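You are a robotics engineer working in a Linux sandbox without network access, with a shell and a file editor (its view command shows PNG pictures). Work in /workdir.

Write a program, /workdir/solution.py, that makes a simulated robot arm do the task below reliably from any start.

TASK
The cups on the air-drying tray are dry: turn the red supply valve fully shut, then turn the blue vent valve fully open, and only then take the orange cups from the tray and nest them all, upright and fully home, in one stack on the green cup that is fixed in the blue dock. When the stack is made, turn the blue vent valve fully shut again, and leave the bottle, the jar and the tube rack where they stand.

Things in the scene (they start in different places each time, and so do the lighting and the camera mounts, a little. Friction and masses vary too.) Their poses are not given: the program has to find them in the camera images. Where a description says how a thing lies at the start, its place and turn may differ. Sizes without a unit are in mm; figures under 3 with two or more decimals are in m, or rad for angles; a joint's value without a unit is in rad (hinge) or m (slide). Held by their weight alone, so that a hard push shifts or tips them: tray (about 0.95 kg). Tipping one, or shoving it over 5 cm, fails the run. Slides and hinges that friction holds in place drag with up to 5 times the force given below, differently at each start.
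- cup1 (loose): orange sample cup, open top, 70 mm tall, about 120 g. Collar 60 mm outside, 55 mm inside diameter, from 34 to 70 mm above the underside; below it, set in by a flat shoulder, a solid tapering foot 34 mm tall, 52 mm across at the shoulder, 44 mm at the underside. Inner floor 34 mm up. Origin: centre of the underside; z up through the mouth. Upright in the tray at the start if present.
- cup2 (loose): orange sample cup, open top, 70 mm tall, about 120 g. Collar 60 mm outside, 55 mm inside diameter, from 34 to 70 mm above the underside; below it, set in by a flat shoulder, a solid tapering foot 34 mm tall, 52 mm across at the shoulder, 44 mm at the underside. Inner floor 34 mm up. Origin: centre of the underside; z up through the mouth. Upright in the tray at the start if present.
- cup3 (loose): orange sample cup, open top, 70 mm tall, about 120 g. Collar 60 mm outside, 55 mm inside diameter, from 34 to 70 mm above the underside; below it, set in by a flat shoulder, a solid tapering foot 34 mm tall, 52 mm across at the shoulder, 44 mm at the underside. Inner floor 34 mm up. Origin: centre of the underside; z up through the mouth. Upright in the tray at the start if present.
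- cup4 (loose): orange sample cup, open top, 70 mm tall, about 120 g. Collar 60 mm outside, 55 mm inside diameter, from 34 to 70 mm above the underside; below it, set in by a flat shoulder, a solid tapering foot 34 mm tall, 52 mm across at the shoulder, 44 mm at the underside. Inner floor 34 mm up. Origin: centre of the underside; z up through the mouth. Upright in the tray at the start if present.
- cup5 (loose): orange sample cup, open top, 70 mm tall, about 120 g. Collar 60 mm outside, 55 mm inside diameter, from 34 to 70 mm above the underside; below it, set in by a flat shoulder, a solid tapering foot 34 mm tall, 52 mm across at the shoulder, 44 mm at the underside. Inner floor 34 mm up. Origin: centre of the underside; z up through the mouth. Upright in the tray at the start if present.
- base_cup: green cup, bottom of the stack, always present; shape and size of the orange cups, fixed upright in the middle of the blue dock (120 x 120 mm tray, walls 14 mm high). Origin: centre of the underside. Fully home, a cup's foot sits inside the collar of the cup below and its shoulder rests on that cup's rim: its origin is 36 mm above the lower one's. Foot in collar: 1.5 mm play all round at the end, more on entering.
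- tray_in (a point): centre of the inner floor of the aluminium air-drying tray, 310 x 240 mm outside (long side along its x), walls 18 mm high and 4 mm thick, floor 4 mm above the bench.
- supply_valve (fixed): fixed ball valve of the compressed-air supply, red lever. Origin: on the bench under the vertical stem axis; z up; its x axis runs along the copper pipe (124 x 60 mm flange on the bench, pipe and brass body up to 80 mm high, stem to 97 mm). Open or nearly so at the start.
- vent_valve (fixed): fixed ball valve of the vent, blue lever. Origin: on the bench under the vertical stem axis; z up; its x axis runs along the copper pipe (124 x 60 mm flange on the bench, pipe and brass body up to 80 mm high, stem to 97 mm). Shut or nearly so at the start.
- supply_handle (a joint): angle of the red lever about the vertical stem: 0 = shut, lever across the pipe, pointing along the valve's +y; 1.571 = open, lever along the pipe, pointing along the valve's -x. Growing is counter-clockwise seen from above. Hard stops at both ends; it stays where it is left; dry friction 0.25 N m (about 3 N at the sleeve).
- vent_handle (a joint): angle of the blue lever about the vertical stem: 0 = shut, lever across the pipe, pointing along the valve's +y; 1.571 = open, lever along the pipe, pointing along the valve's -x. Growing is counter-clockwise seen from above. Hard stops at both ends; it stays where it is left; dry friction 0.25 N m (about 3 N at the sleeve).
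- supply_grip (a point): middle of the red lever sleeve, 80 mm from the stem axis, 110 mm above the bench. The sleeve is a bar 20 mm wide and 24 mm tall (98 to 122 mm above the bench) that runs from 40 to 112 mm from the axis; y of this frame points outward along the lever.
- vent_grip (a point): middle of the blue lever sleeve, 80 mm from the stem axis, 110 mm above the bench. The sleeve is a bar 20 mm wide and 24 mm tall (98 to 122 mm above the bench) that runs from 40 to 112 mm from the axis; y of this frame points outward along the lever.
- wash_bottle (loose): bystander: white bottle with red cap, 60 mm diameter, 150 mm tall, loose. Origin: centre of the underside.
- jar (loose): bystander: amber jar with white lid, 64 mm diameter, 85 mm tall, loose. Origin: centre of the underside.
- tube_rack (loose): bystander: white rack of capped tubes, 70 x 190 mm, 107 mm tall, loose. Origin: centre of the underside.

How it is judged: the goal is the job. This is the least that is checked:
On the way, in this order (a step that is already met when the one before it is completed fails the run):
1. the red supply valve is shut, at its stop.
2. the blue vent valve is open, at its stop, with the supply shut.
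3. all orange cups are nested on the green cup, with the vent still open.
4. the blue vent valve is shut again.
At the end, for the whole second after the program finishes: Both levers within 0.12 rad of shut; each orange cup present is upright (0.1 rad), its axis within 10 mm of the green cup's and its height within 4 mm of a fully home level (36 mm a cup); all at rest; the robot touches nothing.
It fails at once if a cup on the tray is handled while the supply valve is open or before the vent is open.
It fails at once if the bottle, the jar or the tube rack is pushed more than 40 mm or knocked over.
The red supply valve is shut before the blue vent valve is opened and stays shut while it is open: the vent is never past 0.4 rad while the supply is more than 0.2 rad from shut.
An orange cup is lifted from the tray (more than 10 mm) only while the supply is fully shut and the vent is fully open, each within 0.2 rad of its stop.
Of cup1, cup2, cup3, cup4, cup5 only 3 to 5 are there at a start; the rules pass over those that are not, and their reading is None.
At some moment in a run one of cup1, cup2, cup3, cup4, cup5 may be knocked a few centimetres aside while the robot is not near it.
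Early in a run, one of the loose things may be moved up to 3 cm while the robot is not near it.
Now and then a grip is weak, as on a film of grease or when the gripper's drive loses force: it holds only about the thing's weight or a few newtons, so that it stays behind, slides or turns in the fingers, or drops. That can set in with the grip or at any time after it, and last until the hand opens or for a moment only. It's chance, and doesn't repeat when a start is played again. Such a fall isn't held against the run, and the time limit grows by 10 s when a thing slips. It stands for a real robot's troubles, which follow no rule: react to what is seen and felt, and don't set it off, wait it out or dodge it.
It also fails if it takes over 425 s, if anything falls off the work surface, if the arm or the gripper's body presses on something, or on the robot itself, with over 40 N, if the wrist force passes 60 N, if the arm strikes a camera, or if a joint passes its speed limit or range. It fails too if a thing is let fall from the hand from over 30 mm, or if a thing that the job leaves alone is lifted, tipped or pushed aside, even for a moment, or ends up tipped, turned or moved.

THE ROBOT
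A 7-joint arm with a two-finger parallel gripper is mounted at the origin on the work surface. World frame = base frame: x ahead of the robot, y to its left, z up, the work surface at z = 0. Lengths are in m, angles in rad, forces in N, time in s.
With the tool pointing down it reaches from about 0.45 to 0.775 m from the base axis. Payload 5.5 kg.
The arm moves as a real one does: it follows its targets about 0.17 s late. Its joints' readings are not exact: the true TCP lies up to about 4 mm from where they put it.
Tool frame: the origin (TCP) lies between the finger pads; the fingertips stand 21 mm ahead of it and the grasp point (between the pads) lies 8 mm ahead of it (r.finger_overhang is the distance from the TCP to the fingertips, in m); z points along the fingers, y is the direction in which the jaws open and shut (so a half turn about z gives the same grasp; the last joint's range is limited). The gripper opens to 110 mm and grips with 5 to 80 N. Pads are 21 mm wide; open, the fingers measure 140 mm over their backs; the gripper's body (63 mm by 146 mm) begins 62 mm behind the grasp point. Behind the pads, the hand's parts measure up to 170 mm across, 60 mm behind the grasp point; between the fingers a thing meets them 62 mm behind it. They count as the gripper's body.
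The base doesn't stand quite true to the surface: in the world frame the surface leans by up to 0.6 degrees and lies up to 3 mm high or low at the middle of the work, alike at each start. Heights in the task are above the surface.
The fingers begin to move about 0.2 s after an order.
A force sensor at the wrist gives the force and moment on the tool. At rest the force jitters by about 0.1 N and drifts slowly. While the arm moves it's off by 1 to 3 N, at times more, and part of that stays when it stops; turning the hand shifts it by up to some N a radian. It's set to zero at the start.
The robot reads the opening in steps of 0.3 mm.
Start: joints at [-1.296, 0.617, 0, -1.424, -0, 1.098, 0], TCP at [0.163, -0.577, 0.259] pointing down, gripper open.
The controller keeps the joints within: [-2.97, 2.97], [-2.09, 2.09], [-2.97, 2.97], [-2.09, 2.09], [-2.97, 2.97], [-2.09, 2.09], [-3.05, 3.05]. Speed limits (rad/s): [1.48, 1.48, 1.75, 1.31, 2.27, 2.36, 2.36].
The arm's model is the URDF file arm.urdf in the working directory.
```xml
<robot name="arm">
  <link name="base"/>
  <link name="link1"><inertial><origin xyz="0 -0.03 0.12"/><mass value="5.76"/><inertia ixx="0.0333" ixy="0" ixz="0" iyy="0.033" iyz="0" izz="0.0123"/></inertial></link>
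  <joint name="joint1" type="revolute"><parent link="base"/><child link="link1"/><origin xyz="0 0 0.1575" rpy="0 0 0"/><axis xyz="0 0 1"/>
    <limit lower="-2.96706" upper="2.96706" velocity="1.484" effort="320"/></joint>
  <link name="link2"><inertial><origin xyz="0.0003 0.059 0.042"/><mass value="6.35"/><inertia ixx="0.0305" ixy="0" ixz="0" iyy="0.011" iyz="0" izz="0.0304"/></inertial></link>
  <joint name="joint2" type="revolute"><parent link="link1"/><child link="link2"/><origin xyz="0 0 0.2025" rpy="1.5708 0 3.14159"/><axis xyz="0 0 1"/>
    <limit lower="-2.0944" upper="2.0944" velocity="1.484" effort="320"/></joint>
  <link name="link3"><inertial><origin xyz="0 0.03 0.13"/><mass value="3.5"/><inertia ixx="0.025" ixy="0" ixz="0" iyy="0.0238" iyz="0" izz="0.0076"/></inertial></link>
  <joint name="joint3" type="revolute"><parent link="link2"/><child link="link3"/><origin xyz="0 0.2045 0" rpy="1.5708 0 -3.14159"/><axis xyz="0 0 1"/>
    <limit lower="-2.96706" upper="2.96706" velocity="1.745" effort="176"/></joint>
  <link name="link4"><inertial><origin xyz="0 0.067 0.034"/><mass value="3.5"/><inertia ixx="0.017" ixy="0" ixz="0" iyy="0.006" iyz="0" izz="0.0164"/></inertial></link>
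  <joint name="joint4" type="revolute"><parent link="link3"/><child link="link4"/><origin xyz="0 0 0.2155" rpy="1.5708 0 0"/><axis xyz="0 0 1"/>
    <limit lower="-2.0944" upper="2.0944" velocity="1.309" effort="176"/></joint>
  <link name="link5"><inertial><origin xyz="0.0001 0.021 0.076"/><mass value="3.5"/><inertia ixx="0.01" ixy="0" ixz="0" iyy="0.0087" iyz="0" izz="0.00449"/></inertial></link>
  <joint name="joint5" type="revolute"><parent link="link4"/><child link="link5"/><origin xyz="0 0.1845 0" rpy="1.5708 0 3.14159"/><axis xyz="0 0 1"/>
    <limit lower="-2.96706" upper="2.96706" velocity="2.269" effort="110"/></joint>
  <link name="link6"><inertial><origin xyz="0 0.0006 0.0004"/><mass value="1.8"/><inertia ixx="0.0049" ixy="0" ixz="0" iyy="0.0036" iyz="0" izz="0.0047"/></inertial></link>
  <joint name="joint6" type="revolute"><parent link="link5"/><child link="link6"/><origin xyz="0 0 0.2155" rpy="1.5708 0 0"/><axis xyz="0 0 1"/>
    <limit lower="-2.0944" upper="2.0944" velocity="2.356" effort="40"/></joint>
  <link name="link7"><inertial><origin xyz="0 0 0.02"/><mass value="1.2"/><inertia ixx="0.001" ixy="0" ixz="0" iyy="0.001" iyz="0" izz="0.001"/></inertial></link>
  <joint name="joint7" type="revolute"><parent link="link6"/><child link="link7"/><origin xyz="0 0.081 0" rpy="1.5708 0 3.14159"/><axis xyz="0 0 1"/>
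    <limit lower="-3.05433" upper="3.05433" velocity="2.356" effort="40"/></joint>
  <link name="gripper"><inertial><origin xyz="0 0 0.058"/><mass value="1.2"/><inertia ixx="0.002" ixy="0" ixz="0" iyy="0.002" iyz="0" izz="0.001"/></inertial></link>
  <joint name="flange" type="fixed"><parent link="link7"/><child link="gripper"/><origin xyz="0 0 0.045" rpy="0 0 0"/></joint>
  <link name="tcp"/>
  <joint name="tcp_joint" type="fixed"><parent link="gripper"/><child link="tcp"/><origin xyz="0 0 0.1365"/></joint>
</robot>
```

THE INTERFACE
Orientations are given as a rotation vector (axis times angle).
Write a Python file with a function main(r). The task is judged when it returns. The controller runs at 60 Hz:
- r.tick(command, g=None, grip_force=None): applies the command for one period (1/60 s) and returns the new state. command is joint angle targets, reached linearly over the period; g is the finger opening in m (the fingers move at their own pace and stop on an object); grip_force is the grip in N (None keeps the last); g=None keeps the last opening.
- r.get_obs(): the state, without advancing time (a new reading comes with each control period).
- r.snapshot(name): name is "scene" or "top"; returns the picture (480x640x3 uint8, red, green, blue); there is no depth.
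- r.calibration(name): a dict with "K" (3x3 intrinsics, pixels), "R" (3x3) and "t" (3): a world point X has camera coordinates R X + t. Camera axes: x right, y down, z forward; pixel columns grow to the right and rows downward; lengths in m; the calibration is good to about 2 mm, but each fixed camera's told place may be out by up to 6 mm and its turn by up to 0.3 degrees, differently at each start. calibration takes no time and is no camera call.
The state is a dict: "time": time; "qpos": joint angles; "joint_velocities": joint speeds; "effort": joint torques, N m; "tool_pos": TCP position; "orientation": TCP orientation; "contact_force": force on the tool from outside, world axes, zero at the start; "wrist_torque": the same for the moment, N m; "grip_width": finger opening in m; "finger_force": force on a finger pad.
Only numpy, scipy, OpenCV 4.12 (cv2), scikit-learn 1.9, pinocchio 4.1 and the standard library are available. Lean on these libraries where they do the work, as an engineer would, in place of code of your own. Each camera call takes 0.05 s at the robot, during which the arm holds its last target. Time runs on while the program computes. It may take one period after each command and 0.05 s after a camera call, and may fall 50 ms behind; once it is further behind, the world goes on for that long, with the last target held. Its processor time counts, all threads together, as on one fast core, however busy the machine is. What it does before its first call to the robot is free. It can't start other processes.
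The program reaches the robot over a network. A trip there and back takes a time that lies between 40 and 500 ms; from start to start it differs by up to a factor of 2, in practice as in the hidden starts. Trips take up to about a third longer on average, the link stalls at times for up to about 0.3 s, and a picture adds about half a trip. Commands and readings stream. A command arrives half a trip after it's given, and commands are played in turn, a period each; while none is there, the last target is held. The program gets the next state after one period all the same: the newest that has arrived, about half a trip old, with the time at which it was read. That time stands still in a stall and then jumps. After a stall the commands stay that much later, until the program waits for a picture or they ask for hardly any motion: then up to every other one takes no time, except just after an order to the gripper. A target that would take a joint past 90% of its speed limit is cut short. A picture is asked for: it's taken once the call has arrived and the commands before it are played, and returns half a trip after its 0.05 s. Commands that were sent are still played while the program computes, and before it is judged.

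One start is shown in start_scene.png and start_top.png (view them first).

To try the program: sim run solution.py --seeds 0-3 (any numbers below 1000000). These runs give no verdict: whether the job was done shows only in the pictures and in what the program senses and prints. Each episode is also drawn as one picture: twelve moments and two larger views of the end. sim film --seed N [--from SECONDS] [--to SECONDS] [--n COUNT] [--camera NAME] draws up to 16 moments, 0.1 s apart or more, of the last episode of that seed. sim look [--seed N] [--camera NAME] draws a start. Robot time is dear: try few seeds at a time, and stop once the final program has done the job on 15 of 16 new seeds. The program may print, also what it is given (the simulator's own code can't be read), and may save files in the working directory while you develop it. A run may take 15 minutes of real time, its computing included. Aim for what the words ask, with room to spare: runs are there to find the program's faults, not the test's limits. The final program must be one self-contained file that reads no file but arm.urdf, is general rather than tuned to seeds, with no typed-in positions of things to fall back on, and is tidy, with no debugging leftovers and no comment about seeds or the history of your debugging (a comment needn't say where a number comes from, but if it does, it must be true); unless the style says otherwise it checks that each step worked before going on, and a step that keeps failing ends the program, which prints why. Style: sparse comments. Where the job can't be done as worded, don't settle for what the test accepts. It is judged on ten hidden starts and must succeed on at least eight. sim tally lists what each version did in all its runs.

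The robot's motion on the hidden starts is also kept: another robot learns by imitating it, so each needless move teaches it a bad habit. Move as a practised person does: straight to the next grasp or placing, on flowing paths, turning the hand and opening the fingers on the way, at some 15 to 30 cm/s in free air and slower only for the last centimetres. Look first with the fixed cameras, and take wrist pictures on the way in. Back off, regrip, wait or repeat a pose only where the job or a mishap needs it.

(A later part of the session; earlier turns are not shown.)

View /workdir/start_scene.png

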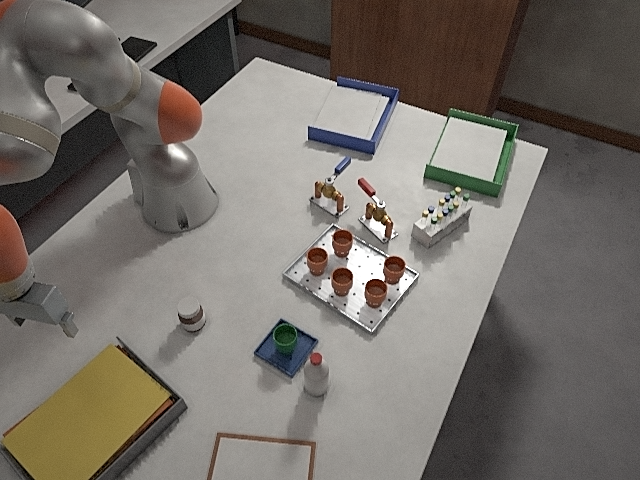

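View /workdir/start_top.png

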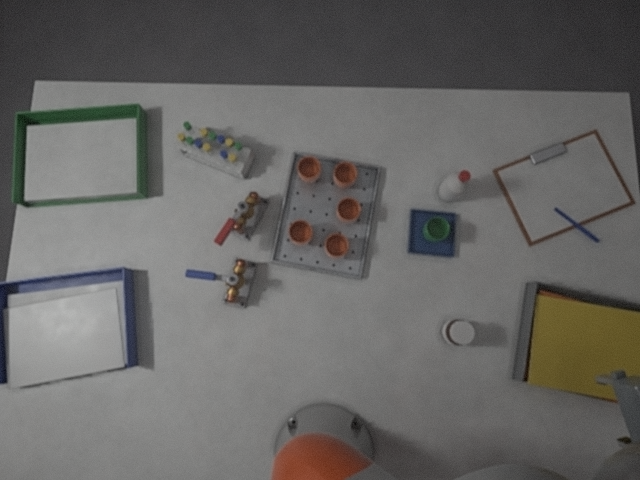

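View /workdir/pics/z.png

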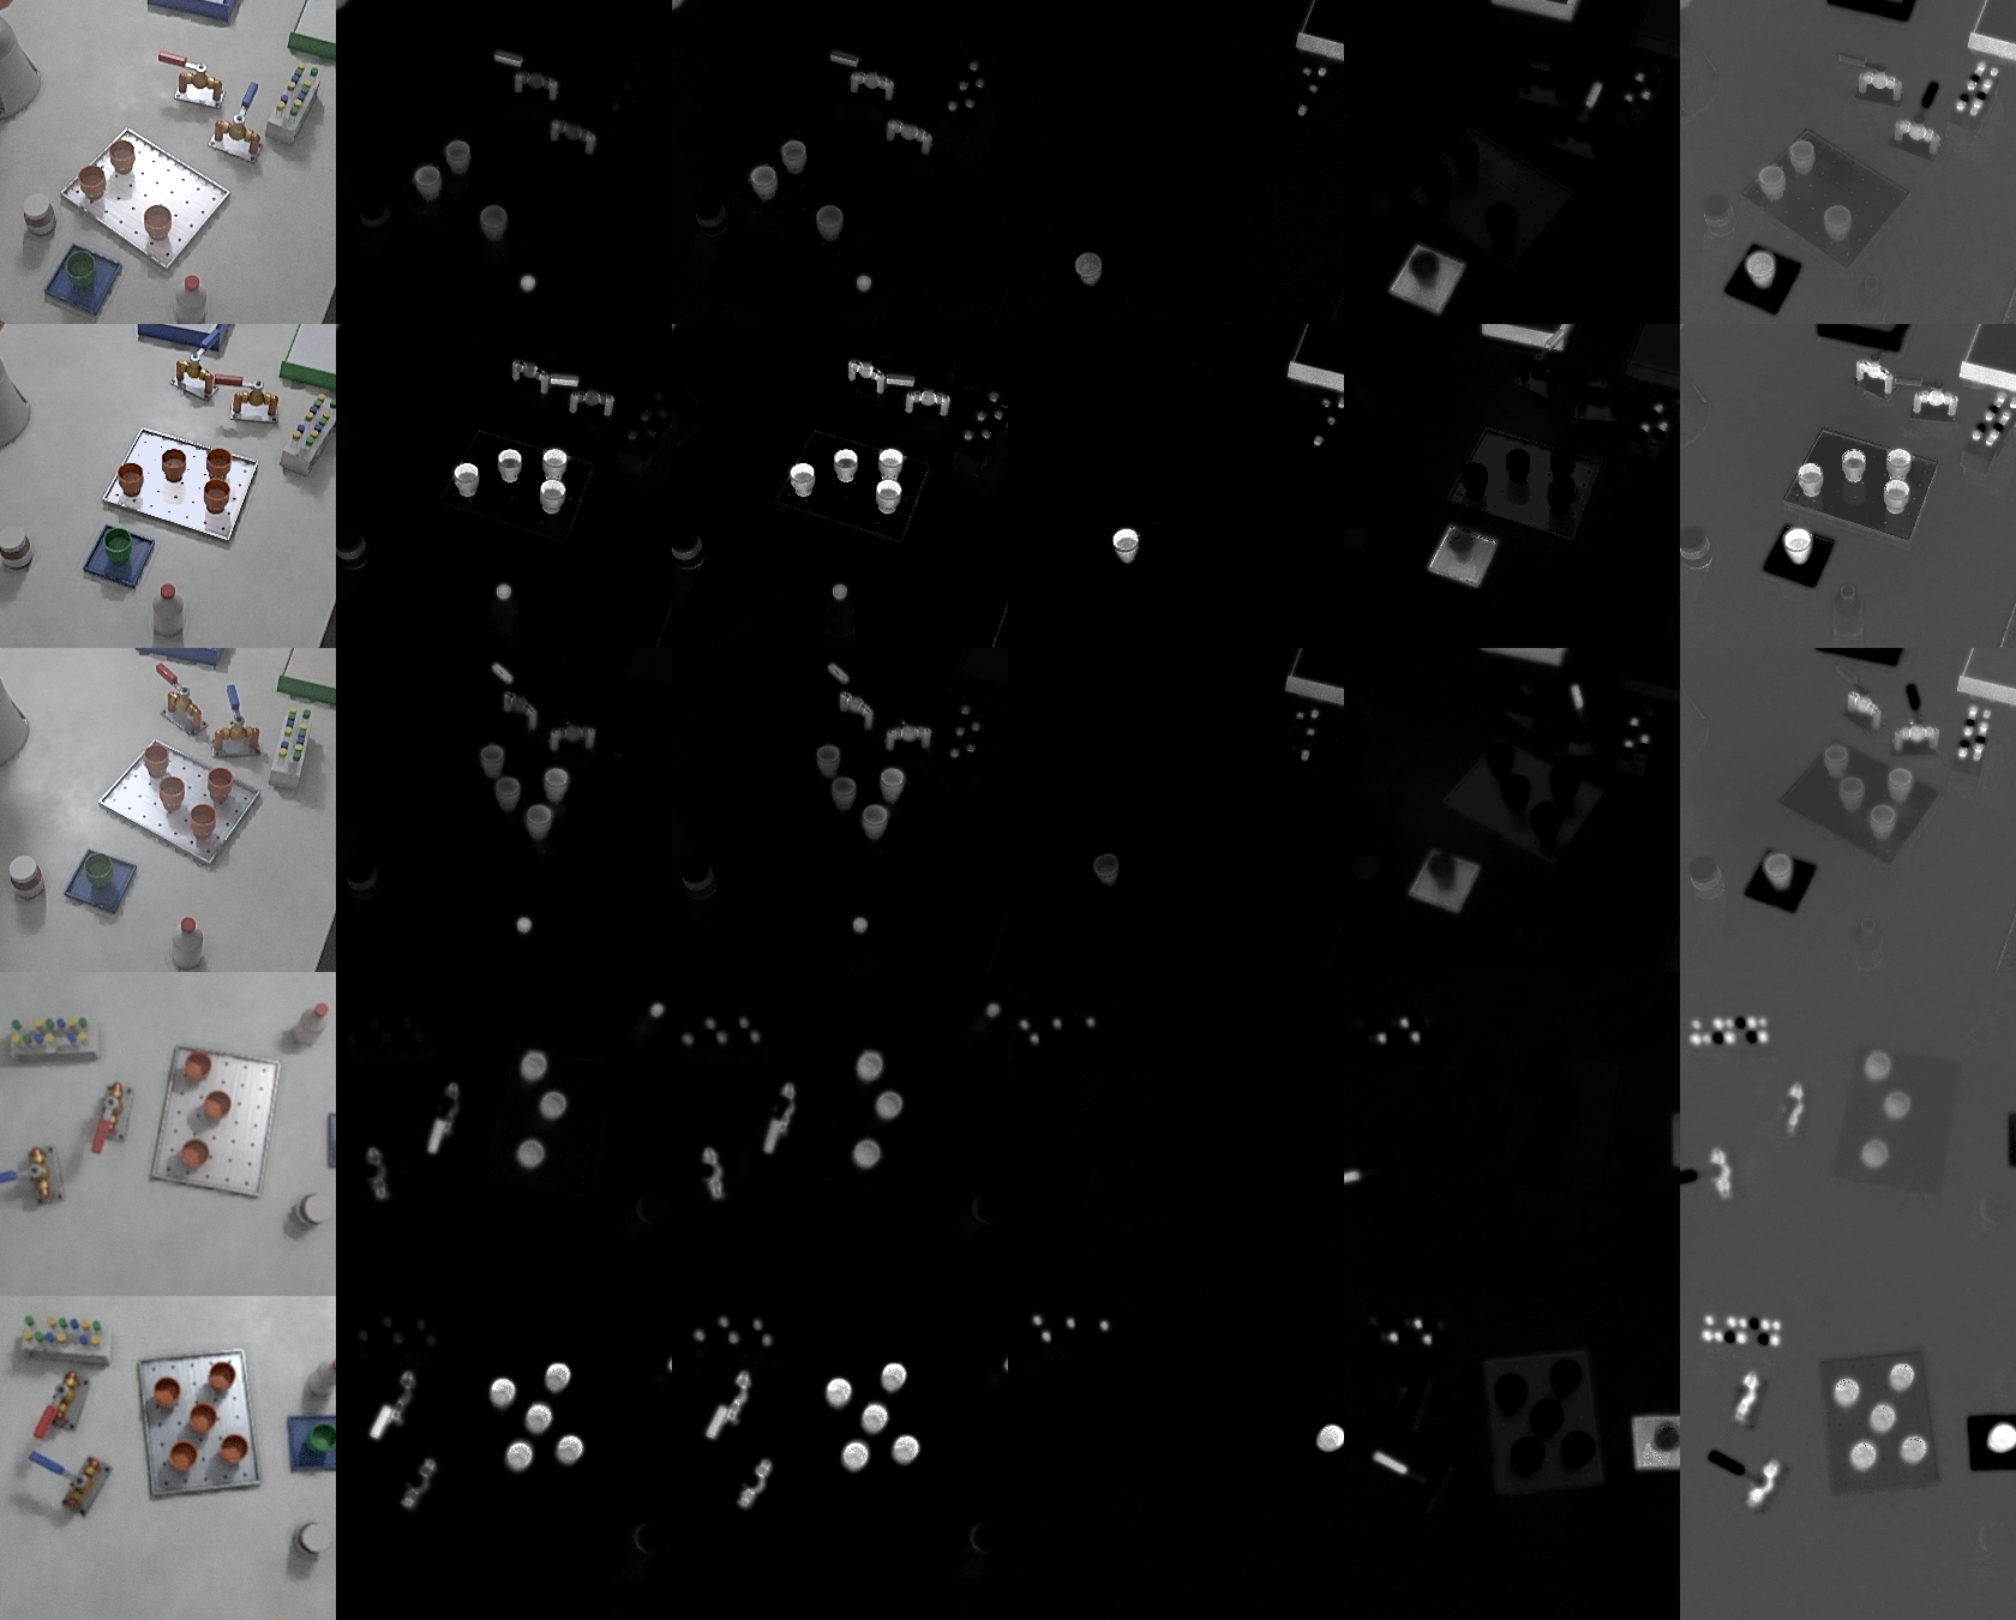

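```bash
cd /workdir; cat > per.py <<'E'
import cv2
import numpy as np
from scipy.ndimage import maximum_filter
from scipy.optimize import least_squares
from scipy.spatial.transform import Rotation
from scipy.special import expit

UP = np.array([0.0, 0.0, 1.0])
ANG = np.linspace(0, 2 * np.pi, 32, endpoint=False)
NORMALS = np.c_[np.cos(ANG), np.sin(ANG)]
def heading(a): return np.array([np.cos(a), np.sin(a), 0.0])
def ring(radius, z): return np.c_[radius * NORMALS, np.full(len(ANG), z)]
def box(xs, ys, zs): return np.array([[x, y, z] for x in xs for y in ys for z in zs], float)
def rotz(a): return Rotation.from_rotvec(a * UP).as_matrix()
CUP = [np.vstack([ring(.030, .034), ring(.030, .070)]), np.vstack([ring(.022, 0), ring(.026, .034)])]
SLEEVE = box((-.036, .036), (-.010, .010), (-.012, .012))

class Camera:
    def __init__(self, name, cal):
        self.name=name
        self.K, self.R, self.t = (np.array(cal[k], float) for k in 'KRt')
    def project(self, P):
        p = (P @ self.R.T + self.t) @ self.K.T
        return p[..., :2] / p[..., 2:]
    def lift(self, uv, z):
        eye = -self.R.T @ self.t
        ray = self.R.T @ np.linalg.solve(self.K, [*uv, 1.0])
        return eye + ray * (z - eye[2]) / ray[2]

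class View:
    def __init__(self, cam, image):
        self.cam = cam
        im = image.astype(np.float32)
        im /= np.median(im[150:400:4, 200:450:4].reshape(-1, 3), axis=0)
        r, g, b = cv2.split(im)
        s = (r + g + b) / 3 + .15
        self.maps = dict(orange=np.minimum(r - b, 2*(r-g)) / s, red=(r - g - 2 * np.maximum(g - b, 0)) / s,
                         green=np.minimum(g - (r + b) / 2, 2*(g - r)) / s, blue=np.minimum(b - (r + g) / 2, 2*(b-g)) / s, metal=(np.minimum(g, r) - b) / s)
        self.seen = np.ones(image.shape[:2], np.float32)
    def sample(self, image, P):
        uv = self.cam.project(P).astype(np.float32)
        flat = uv.reshape(-1, uv.shape[-2], 2)
        return cv2.remap(image, flat, None, cv2.INTER_LINEAR).reshape(uv.shape[:-1])
    def depth(self, parts, pix):
        out = np.inf
        for P in parts:
            hull = cv2.convexHull(self.cam.project(P).astype(np.float32))[:, 0].astype(float)
            e = np.roll(hull, -1, 0) - hull
            n = np.c_[e[:, 1], -e[:, 0]] / (np.linalg.norm(e, axis=1, keepdims=True) + 1e-9)
            out = np.minimum(out, (pix @ n.T - (hull * n).sum(1)).max(1))
        return out
    def fit(self, colour, shape, x0, others=(), sigma=None):
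        x = np.array(x0, float)
        for margin in (5, 3):
            uv = self.cam.project(np.vstack(shape(x)))
            lo = np.clip(uv.min(0) - margin, 0, (639, 479)).astype(int)
            hi = np.clip(uv.max(0) + margin + 1, 1, (640, 480)).astype(int)
            u, v = (a.ravel() for a in np.meshgrid(np.arange(lo[0], hi[0]), np.arange(lo[1], hi[1])))
            pix = np.c_[u, v].astype(float)
            d = self.depth(shape(x), pix)
            keep = (self.seen[v, u] > .5) & (d < margin)
            if len(others):
                keep &= self.depth(others, pix) > 1.5
            m = self.maps[colour][v, u]
            inside = keep & (d < -.5)
            if inside.sum() < 20: return x, 0, 1, 0
            level = max(np.percentile(m[inside], 50), .1)
            seen = inside.sum() / (d < -.5).sum()
            pix, m = pix[keep], np.clip((m[keep] / level - .2) / .6, 0, 1)
            def res(p):
                return np.r_[expit((p[-1] - self.depth(shape(p[:-1]), pix)) / .4) - m, 2*p[-1]]
            sol = least_squares(res, np.r_[x, 0], loss='soft_l1', f_scale=.3, x_scale='jac', max_nfev=12, ftol=1e-3, diff_step=None)
            x = sol.x[:-1]
        return x, seen, np.abs(sol.fun).mean(), sol.x[-1], level

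def cup_at(p): return [P + p for P in CUP]
def sleeve_at(x): return [SLEEVE @ rotz(x[2]).T + [x[0], x[1], .110]]
def blobs(view, colour, z, level=.15):
    n, lab, st, cen = cv2.connectedComponentsWithStats((cv2.GaussianBlur(view.maps[colour],(0,0),.7) > level).astype(np.uint8))
    out=[]
    for i in range(1,n):
        if st[i,4]<25: continue
        v,u=np.nonzero(lab==i); 
        out.append((view.cam.lift(cen[i],z),st[i,4],np.sqrt(np.linalg.eigvalsh(np.cov(u,v)))))
    return out
E
cat > t1.py <<'E'
from per import *
import pickle,time
np.set_printoptions(precision=3,suppress=True,linewidth=200)
for s in range(20):
    d=pickle.load(open('data/s%02d.pkl'%s,'rb'))
    V={n:View(Camera(n,d['cal'][n]),d[n]) for n in('top','scene')}
    T,S=V['top'],V['scene']
    print('seed',s)
    ok=lambda p:.3<np.hypot(*p[:2])<.9 and p[0]>.2 and abs(p[1])<.55
    for col,z0 in(('green',.004),('orange',.004)):
        c=[p for p,a,e in blobs(T,col,.05) if ok(p) and 330<a<900 and e[0]>4.5 and e[1]<8]
        for p in c:
            t=time.process_time()
            sh=lambda x:cup_at([*x,z0])
            a=T.fit(col,sh,p[:2]); b=S.fit(col,sh,a[0],others=[P for q in c if q is not p for P in cup_at([*q[:2],z0])])
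            print(' ',col,a[0],(b[0]-a[0])*1e3,np.array(a[1:]),np.array(b[1:]),round(time.process_time()-t,3))
    for col,a0 in(('red',np.pi),('blue',np.pi/2)):
        c=[(p,a,e) for p,a,e in blobs(T,col,.11) if ok(p) and 120<a<600 and e[1]>6 and e[0]<4.5]
        for p,ar,e in c:
            a=T.fit(col,sleeve_at,[*p[:2],a0]); b=S.fit(col,sleeve_at,a[0])
            print(' ',col,a[0],(b[0]-a[0])*1e3,np.array(a[1:]),np.array(b[1:]),ar,e)
E
OMP_NUM_THREADS=1 python3 t1.py
```

```text
seed 0
  green [ 0.51 -0.36] [-10.609   3.597] [ 1.     0.045 -0.824  0.409] [ 1.     0.045 -0.886  0.162] 0.173
  orange [ 0.6   -0.192] [-8.825  1.094] [ 1.     0.054 -1.325  0.782] [ 1.     0.108 -0.454  0.188] 0.132
  orange [ 0.443 -0.073] [-13.416   6.761] [ 1.     0.035 -1.118  0.755] [ 1.     0.049 -0.567  0.235] 0.131
  orange [ 0.419 -0.167] [-13.349   6.809] [ 1.     0.036 -1.174  0.736] [ 1.     0.053 -0.406  0.277] 0.16
  red [0.431 0.211 3.141] [-25.659  29.788   0.   ] [ 1.     0.079 -1.026  0.643] [ 1.     0.416 -0.653  0.1  ] 330 [3.13  8.649]
  blue [0.652 0.186 1.571] [-7.51   7.694  0.   ] [ 1.     0.061 -0.913  0.492] [ 1.     0.166 -1.048  0.278] 308 [2.933 8.524]
seed 1
  green [ 0.516 -0.411] [ 5.471 -8.398] [ 1.     0.041 -0.585  0.428] [ 1.     0.055 -0.768  0.319] 0.151
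  orange [ 0.651 -0.026] [ 2.987 -3.783] [ 1.     0.057 -0.893  0.786] [ 1.     0.065 -1.192  0.665] 0.121
  orange [ 0.472 -0.064] [ 4.091 -7.001] [ 1.     0.041 -0.887  0.753] [ 1.     0.048 -0.57   0.579] 0.139
  red [0.589 0.165 3.141] [-1.234 -1.245 -4.753] [ 1.     0.344 -0.107  0.407] [ 1.     0.232 -1.318  0.486] 315 [3.07  8.342]
  blue [   0.42     0.36  -591.778] [ -0.079   1.832 -14.997] [ 1.     0.027 -0.603  0.394] [1.    0.241 0.085 0.475] 302 [2.781 8.843]
seed 2
  green [ 0.53  -0.267] [-7.815  7.883] [ 1.     0.047 -0.758  0.426] [ 1.     0.055 -1.016  0.386] 0.156
  orange [0.663 0.027] [-12.748   7.637] [ 1.     0.052 -1.151  0.826] [ 1.     0.045 -0.721  0.661] 0.141
  orange [ 0.625 -0.075] [-10.108   6.647] [ 1.     0.059 -1.033  0.803] [ 1.     0.049 -0.881  0.646] 0.137
  orange [ 0.514 -0.072] [-9.256  7.42 ] [ 1.     0.057 -0.751  0.799] [ 0.99   0.06  -0.9    0.648] 0.128
  orange [0.506 0.022] [-10.297   7.979] [ 1.     0.04  -1.056  0.802] [ 1.     0.06  -0.723  0.624] 0.132
  red [0.587 0.194 3.143] [    -8.148     10.797 -40356.285] [ 1.     0.269 -0.164  0.454] [ 1.     0.101 -0.996  0.436] 293 [3.007 7.862]
  blue [0.562 0.42  1.573] [-11.825   8.928  -0.   ] [ 1.     0.108 -0.998  0.38 ] [ 1.     0.102 -0.703  0.29 ] 271 [2.576 8.579]
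seed 3
  green [ 0.501 -0.289] [-0.46   4.647] [ 1.     0.046 -0.825  0.456] [ 1.     0.052 -1.002  0.437] 0.168
  orange [ 0.676 -0.049] [-6.218  3.963] [ 1.     0.055 -0.852  0.746] [ 1.     0.061 -0.95   0.633] 0.141
  orange [ 0.579 -0.009] [-2.804  3.178] [ 1.     0.037 -1.108  0.722] [ 1.     0.052 -0.826  0.633] 0.118
  orange [ 0.503 -0.091] [-1.895  3.919] [ 1.     0.058 -1.043  0.744] [ 1.     0.06  -0.701  0.622] 0.136
  orange [0.484 0.035] [-1.572  2.198] [ 1.     0.033 -0.972  0.725] [ 1.     0.053 -0.771  0.642] 0.109
  red [0.406 0.217 3.127] [-4.397  6.284 -4.677] [ 1.     0.205 -0.513  0.603] [ 1.     0.144 -1.237  0.56 ] 330 [3.134 8.75 ]
  blue [0.542 0.378 1.567] [-5.998  1.891  1.458] [ 1.     0.073 -0.806  0.335] [ 1.     0.078 -1.036  0.431] 250 [2.457 8.241]
seed 4
  green [ 0.522 -0.414] [-0.1   2.47] [ 1.     0.039 -0.986  0.421] [ 1.     0.042 -1.018  0.273] 0.15
  orange [ 0.643 -0.186] [-2.918  5.368] [ 1.     0.047 -1.25   0.693] [ 1.     0.068 -0.656  0.55 ] 0.169
  orange [ 0.581 -0.102] [-2.294  3.538] [ 1.     0.049 -0.98   0.697] [ 1.     0.085 -0.649  0.489] 0.15
  orange [ 0.512 -0.188] [-2.013  3.328] [ 1.     0.033 -1.267  0.637] [ 1.     0.073 -0.674  0.477] 0.139
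  orange [ 0.484 -0.058] [-3.518  2.647] [ 1.     0.033 -1.007  0.681] [ 1.     0.081 -0.487  0.459] 0.155
  red [0.391 0.35  3.134] [-1.337  9.767  0.   ] [ 1.     0.259 -1.026  0.532] [ 1.     0.206 -0.851  0.436] 355 [3.254 9.002]
  blue [0.643 0.254 1.571] [-6.827  6.543  0.   ] [ 1.     0.049 -0.956  0.451] [ 1.     0.082 -0.8    0.398] 281 [2.794 8.202]
seed 5
  green [ 0.435 -0.241] [-0.478 -1.302] [ 1.     0.053 -0.898  0.467] [ 1.     0.052 -0.986  0.372] 0.129
  orange [0.624 0.116] [-4.714 -0.555] [ 1.     0.05  -1.299  0.787] [ 1.     0.062 -0.619  0.6  ] 0.098
  orange [0.603 0.006] [-3.497 -2.126] [ 1.     0.048 -1.329  0.799] [ 1.     0.09  -0.849  0.526] 0.103
  orange [0.454 0.08 ] [-4.287 -1.554] [ 1.     0.041 -0.996  0.772] [ 1.     0.053 -0.762  0.56 ] 0.119
  red [0.512 0.267 9.507] [ -1.304  -0.155 -57.945] [ 1.     0.052 -0.944  0.657] [ 1.     0.095 -0.662  0.279] 322 [3.141 8.331]
  blue [0.35  0.399 1.571] [    -13.277       3.399 -149015.297] [ 1.     0.255 -0.118  0.396] [1.    0.086 2.318 0.416] 306 [2.61  9.552]
seed 6
  green [ 0.576 -0.374] [1.21 4.86] [ 1.     0.036 -0.512  0.265] [ 1.     0.041 -0.725  0.261] 0.145
  orange [ 0.658 -0.179] [-0.261  5.354] [ 1.     0.054 -0.657  0.589] [ 1.     0.062 -0.723  0.539] 0.117
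  orange [ 0.554 -0.076] [0.604 3.646] [ 1.     0.061 -0.422  0.586] [ 1.     0.056 -0.625  0.496] 0.116
  orange [ 0.484 -0.17 ] [0.774 4.384] [ 1.     0.04  -0.575  0.528] [ 1.     0.048 -0.628  0.491] 0.12
  orange [ 0.461 -0.045] [0.105 4.635] [ 1.     0.038 -0.438  0.555] [ 1.     0.043 -0.595  0.465] 0.116
  red [0.501 0.262 3.181] [-0.109  5.596  0.   ] [ 1.     0.17  -0.544  0.504] [ 1.     0.101 -0.95   0.417] 323 [3.015 8.651]
  blue [0.37  0.313 1.571] [-0.761  8.7   -0.054] [ 1.     0.072 -0.757  0.46 ] [ 1.     0.066 -0.731  0.326] 275 [2.55 8.81]
seed 7
  green [ 0.454 -0.345] [-3.843  6.446] [ 1.     0.039 -0.87   0.442] [ 1.     0.047 -0.641  0.292] 0.142
  orange [ 0.556 -0.009] [-1.964  5.513] [ 1.     0.037 -1.246  0.708] [ 1.     0.051 -0.586  0.532] 0.12
  orange [ 0.52  -0.102] [-1.658  5.419] [ 1.     0.037 -1.246  0.733] [ 1.     0.056 -0.609  0.535] 0.125
  orange [ 0.417 -0.101] [-2.596  7.029] [ 1.     0.033 -0.99   0.732] [ 1.     0.069 -0.581  0.531] 0.166
  red [0.316 0.331 3.146] [-3.365  7.796  0.   ] [ 1.     0.162 -1.153  0.667] [ 1.     0.155 -0.05   0.334] 368 [3.26  9.299]
  blue [0.635 0.195 1.571] [-1.038  6.873  1.473] [ 1.     0.128 -1.019  0.434] [ 1.     0.14  -0.571  0.432] 274 [2.698 8.279]
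seed 8
  green [ 0.595 -0.308] [4.551 1.824] [ 1.     0.059 -0.651  0.468] [ 1.     0.069 -0.572  0.276] 0.123
  orange [0.683 0.055] [ 4.349 -3.1  ] [ 1.     0.042 -1.417  0.756] [ 0.974  0.043 -0.828  0.538] 0.114
  orange [ 0.681 -0.038] [ 4.63  -1.623] [ 1.     0.047 -1.485  0.755] [ 0.97   0.065 -0.764  0.517] 0.126
  orange [ 0.567 -0.04 ] [2.503 1.116] [ 1.     0.034 -1.217  0.758] [ 1.     0.098 -0.231  0.52 ] 0.114
  orange [0.494 0.039] [ 7.179 -3.123] [ 1.     0.029 -1.064  0.744] [ 0.983  0.058 -0.678  0.506] 0.11
  red [0.471 0.206 3.142] [ 5.699 -4.637  0.   ] [ 1.     0.119 -0.588  0.696] [ 1.     0.08  -0.769  0.488] 365 [3.465 8.666]
  blue [0.383 0.287 1.571] [ 5.871 -4.183  0.   ] [ 1.     0.174 -0.863  0.499] [ 1.     0.118 -0.642  0.333] 285 [2.598 8.937]
seed 9
  green [ 0.533 -0.203] [-7.593  2.483] [ 1.     0.053 -0.775  0.45 ] [ 1.     0.1   -1.046  0.316] 0.127
  orange [0.67  0.012] [-12.145   6.749] [ 1.     0.063 -0.944  0.763] [ 0.825  0.051 -0.577  0.48 ] 0.127
  orange [0.639 0.098] [-13.708   7.098] [ 1.     0.059 -1.117  0.765] [ 0.978  0.071 -0.676  0.574] 0.125
  orange [0.544 0.05 ] [-13.857   6.221] [ 1.     0.05  -0.936  0.76 ] [ 1.     0.095 -0.81   0.522] 0.126
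  orange [ 0.472 -0.033] [-11.619   4.062] [ 1.     0.043 -1.108  0.769] [ 1.     0.061 -0.713  0.537] 0.159
  red [0.567 0.313 3.142] [-10.211   4.549  -8.823] [ 1.     0.202 -0.819  0.528] [ 1.     0.165 -0.422  0.291] 301 [3.008 8.111]
  blue [0.463 0.431 1.571] [   -26.726     47.214 -27931.254] [ 1.     0.105 -0.652  0.42 ] [1.    0.403 1.829 0.177] 289 [2.71  8.789]
seed 10
  green [ 0.499 -0.246] [2.421 8.964] [ 1.     0.036 -0.81   0.331] [ 1.     0.061 -0.779  0.1  ] 0.13
  orange [0.641 0.084] [ 2.381 10.136] [ 1.     0.045 -1.06   0.649] [ 1.     0.038 -0.64   0.329] 0.117
  orange [0.549 0.011] [2.779 8.403] [ 1.     0.05  -0.768  0.642] [ 1.     0.041 -0.489  0.18 ] 0.117
  orange [0.472 0.084] [1.34  9.962] [ 1.     0.039 -0.784  0.605] [ 1.     0.044 -0.461  0.195] 0.134
  red [0.389 0.316 3.115] [ 2.937  9.139 -0.423] [ 1.     0.279 -1.229  0.384] [ 1.     0.202 -0.98   0.231] 313 [2.905 8.872]
  blue [  0.579   0.309 677.581] [  0.719  -0.512 -38.028] [ 1.     0.035 -1.03   0.428] [1.    0.271 0.    0.252] 288 [2.762 8.481]
seed 11
  green [ 0.448 -0.346] [-0.533 -2.308] [ 1.     0.033 -1.067  0.421] [ 1.     0.048 -1.28   0.387] 0.144
  orange [ 0.575 -0.107] [-2.146 -2.826] [ 1.     0.046 -0.909  0.726] [ 0.992  0.074 -0.921  0.758] 0.137
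  orange [ 0.502 -0.047] [-1.828 -1.669] [ 1.     0.029 -1.12   0.745] [ 1.     0.072 -0.957  0.688] 0.103
  orange [ 0.486 -0.141] [-1.058 -1.945] [ 1.     0.044 -1.075  0.745] [ 1.     0.074 -1.11   0.733] 0.13
  red [0.279 0.342 3.303] [ 0.476 -4.315 -5.691] [ 1.     0.098 -0.792  0.615] [ 1.     0.088 -1.025  0.63 ] 355 [3.31  8.812]
  blue [0.535 0.324 1.569] [-2.26  -1.54  -0.493] [ 1.     0.225 -0.871  0.485] [ 1.     0.205 -0.284  0.514] 292 [2.747 8.64 ]
seed 12
  green [ 0.543 -0.36 ] [ 5.7   -4.916] [ 1.     0.063 -0.63   0.332] [ 1.     0.079 -0.504  0.437] 0.154
  orange [ 0.679 -0.105] [ 2.099 -2.43 ] [ 1.     0.046 -1.121  0.759] [ 1.     0.143 -0.702  0.736] 0.139
  orange [0.508 0.018] [ 4.571 -7.505] [ 1.     0.046 -1.119  0.773] [ 1.     0.08  -0.472  0.627] 0.145
  orange [ 0.506 -0.081] [ 3.839 -2.906] [ 1.     0.038 -1.166  0.752] [ 1.     0.133 -0.343  0.665] 0.158
  red [0.437 0.287 3.156] [ 2.99  -4.039  1.727] [ 1.     0.237 -0.334  0.528] [ 1.     0.178 -0.655  0.525] 370 [3.462 8.901]
  blue [0.325 0.342 1.571] [-4.569  8.244 -2.95 ] [ 1.     0.304 -0.805  0.416] [1.    0.416 0.    0.528] 338 [2.928 9.447]
seed 13
  green [ 0.497 -0.358] [-4.704 -0.429] [ 1.     0.044 -0.4    0.292] [ 1.     0.054 -1.169  0.4  ] 0.163
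  orange [ 0.675 -0.135] [-6.815 -1.44 ] [ 1.     0.062 -0.798  0.605] [ 1.     0.055 -0.885  0.61 ] 0.132
  orange [ 0.671 -0.036] [-7.059 -0.564] [ 1.     0.046 -0.843  0.571] [ 1.     0.05  -0.624  0.545] 0.131
  orange [ 0.576 -0.018] [-6.676 -0.91 ] [ 1.     0.044 -0.779  0.595] [ 1.     0.044 -0.662  0.604] 0.115
  orange [ 0.544 -0.114] [-5.511 -1.46 ] [ 1.     0.048 -0.91   0.627] [ 1.     0.052 -0.887  0.619] 0.112
  red [0.522 0.237 3.142] [-3.123 -1.224  0.   ] [ 1.     0.223 -0.75   0.442] [ 1.     0.163 -0.784  0.458] 285 [2.879 8.157]
  blue [0.374 0.308 1.571] [-8.305  0.946  0.   ] [ 1.     0.136 -0.319  0.32 ] [ 1.     0.101 -1.142  0.375] 244 [2.331 8.489]
seed 14
  green [ 0.544 -0.31 ] [-1.439  2.388] [ 1.     0.031 -0.607  0.395] [ 1.     0.043 -0.64   0.283] 0.162
  orange [ 0.677 -0.09 ] [-2.842  3.443] [ 1.     0.035 -1.415  0.624] [ 1.     0.076 -0.394  0.538] 0.146
  orange [0.639 0.029] [-2.144  3.019] [ 1.     0.036 -1.24   0.71 ] [ 1.     0.055 -0.654  0.538] 0.115
  orange [ 0.583 -0.05 ] [-2.923  1.346] [ 1.     0.04  -0.879  0.651] [ 1.     0.098 -0.014  0.563] 0.125
  orange [ 0.516 -0.117] [0.601 3.933] [ 1.     0.032 -1.085  0.665] [ 1.     0.09  -0.082  0.54 ] 0.122
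  orange [ 0.5  -0.01] [-0.117  2.098] [ 1.     0.035 -0.865  0.712] [ 1.     0.121 -0.106  0.544] 0.115
  red [0.555 0.277 3.142] [-4.735  5.736 -5.541] [ 1.     0.281 -0.486  0.558] [ 1.     0.169 -1.079  0.426] 361 [3.503 8.421]
  blue [0.469 0.269 1.571] [0.166 0.132 0.   ] [ 1.     0.32  -0.783  0.287] [ 1.     0.272 -0.302  0.384] 279 [2.588 8.783]
seed 15
  orange [ 0.654 -0.018] [-0.281 -0.732] [ 1.     0.04  -0.574  0.429] [ 1.     0.06  -0.575  0.693] 0.11
  orange [ 0.565 -0.061] [ 0.261 -0.473] [ 1.     0.028 -0.816  0.4  ] [ 1.     0.064 -0.509  0.7  ] 0.125
  orange [ 0.458 -0.013] [1.712 0.612] [ 1.     0.028 -0.513  0.418] [ 1.     0.06  -0.341  0.689] 0.143
  red [0.485 0.183 3.136] [-1.667 -0.639  0.   ] [ 1.     0.19  -0.624  0.425] [ 1.     0.149 -0.878  0.59 ] 295 [2.962 8.124]
  blue [0.394 0.39  1.571] [-1.077  1.929 -0.564] [ 1.     0.199 -0.764  0.409] [1.    0.325 1.618 0.624] 291 [2.674 8.874]
seed 16
  green [ 0.529 -0.25 ] [ 5.229 10.117] [ 1.     0.032 -0.929  0.337] [ 1.     0.055 -1.257  0.379] 0.137
  orange [ 0.624 -0.003] [3.812 7.993] [ 1.     0.042 -1.103  0.727] [ 1.     0.064 -0.474  0.672] 0.153
  orange [0.536 0.044] [1.873 8.131] [ 1.     0.04  -0.979  0.753] [0.983 0.095 0.181 0.678] 0.14
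  orange [0.46  0.111] [5.169 8.291] [ 1.     0.039 -0.988  0.79 ] [ 0.979  0.051 -0.515  0.715] 0.139
  orange [ 0.466 -0.014] [5.712 8.923] [ 1.     0.046 -0.783  0.756] [ 1.     0.077 -0.228  0.654] 0.139
  red [ 0.586 -0.008  3.073] [12.304 -1.024 37.626] [1.    0.126 6.103 0.165] [1.    0.139 3.237 0.12 ] 262 [4.416 6.779]
  red [0.573 0.244 3.147] [0. 0. 0.] [ 1.     0.073 -0.73   0.628] [1.    0.299 0.    0.556] 321 [3.26 8.  ]
  red [ 0.467 -0.018  3.142] [11.21  -4.723 -6.167] [1.    0.297 1.943 0.167] [1.    0.278 1.142 0.114] 233 [3.721 6.256]
  blue [   0.411    0.327 -268.489] [ 4.836  6.412 20.467] [ 1.     0.032 -0.738  0.529] [ 1.     0.129 -0.717  0.522] 309 [2.781 9.015]
seed 17
  green [ 0.457 -0.275] [ 6.293 -1.975] [ 1.     0.05  -0.071  0.311] [ 1.     0.087 -0.684  0.419] 0.139
  orange [0.648 0.037] [ 6.332 -3.845] [ 1.     0.045 -0.786  0.579] [ 1.     0.049 -0.675  0.547] 0.122
  orange [ 0.632 -0.081] [ 7.852 -3.279] [ 1.     0.062 -0.5    0.608] [ 1.     0.06  -0.62   0.524] 0.127
  orange [ 0.569 -0.008] [ 5.119 -2.861] [ 1.     0.055 -0.838  0.606] [ 0.962  0.06  -0.672  0.488] 0.096
  orange [ 0.473 -0.061] [ 7.279 -3.906] [ 1.     0.038 -0.829  0.596] [ 1.     0.054 -0.758  0.513] 0.134
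  orange [0.453 0.06 ] [ 7.214 -3.972] [ 1.     0.035 -0.574  0.532] [ 1.     0.058 -0.627  0.564] 0.138
  red [0.448 0.33  3.135] [ 5.387 -4.137  0.017] [ 1.     0.088 -0.816  0.475] [ 1.     0.056 -0.692  0.305] 321 [3.071 8.583]
  blue [0.598 0.281 1.571] [0.318 0.41  0.   ] [ 1.     0.071 -0.972  0.364] [1.    0.225 0.    0.248] 256 [2.523 8.243]
seed 18
  green [ 0.574 -0.238] [5.382 0.162] [ 1.     0.043 -0.333  0.428] [ 1.     0.046 -0.752  0.272] 0.128
  orange [0.669 0.07 ] [3.199 0.634] [ 1.     0.051 -1.186  0.775] [ 1.     0.059 -0.851  0.479] 0.134
  orange [0.492 0.109] [4.41  0.163] [ 1.     0.042 -1.252  0.753] [ 1.     0.069 -0.714  0.458] 0.121
  orange [0.476 0.02 ] [4.05  0.465] [ 1.     0.042 -0.953  0.748] [ 1.     0.057 -0.769  0.505] 0.174
  red [0.596 0.269 3.15 ] [       2.694        3.875 -1423419.185] [ 1.     0.213 -0.867  0.542] [ 1.     0.056 -1.067  0.425] 302 [3.079 8.005]
  blue [0.402 0.398 1.574] [6.424 9.086 0.   ] [ 1.     0.132 -0.734  0.662] [1.    0.257 0.501 0.557] 316 [2.849 8.973]
seed 19
  green [ 0.519 -0.292] [-11.921  -3.596] [ 1.     0.034 -0.38   0.306] [ 1.     0.053 -1.038  0.435] 0.171
  orange [0.646 0.03 ] [-11.737  -2.299] [ 1.     0.039 -1.323  0.611] [ 1.     0.061 -0.646  0.615] 0.148
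  orange [ 0.571 -0.022] [-11.733  -4.135] [ 1.     0.045 -1.277  0.625] [ 0.985  0.067 -0.627  0.625] 0.156
  orange [0.51  0.066] [-10.228  -2.673] [ 1.     0.042 -1.061  0.576] [ 1.     0.082 -0.451  0.655] 0.118
  orange [ 0.472 -0.016] [-11.768  -3.247] [ 1.     0.042 -1.067  0.584] [ 1.     0.055 -0.566  0.639] 0.138
  red [0.317 0.383 3.144] [-0.386 -0.     0.   ] [ 1.     0.207 -0.811  0.435] [ 1.     0.211 -0.584  0.478] 357 [3.402 8.683]
  blue [0.506 0.322 1.571] [0. 0. 0.] [ 1.     0.376 -0.039  0.18 ] [1.    0.328 0.    0.12 ] 288 [2.772 8.508]
```

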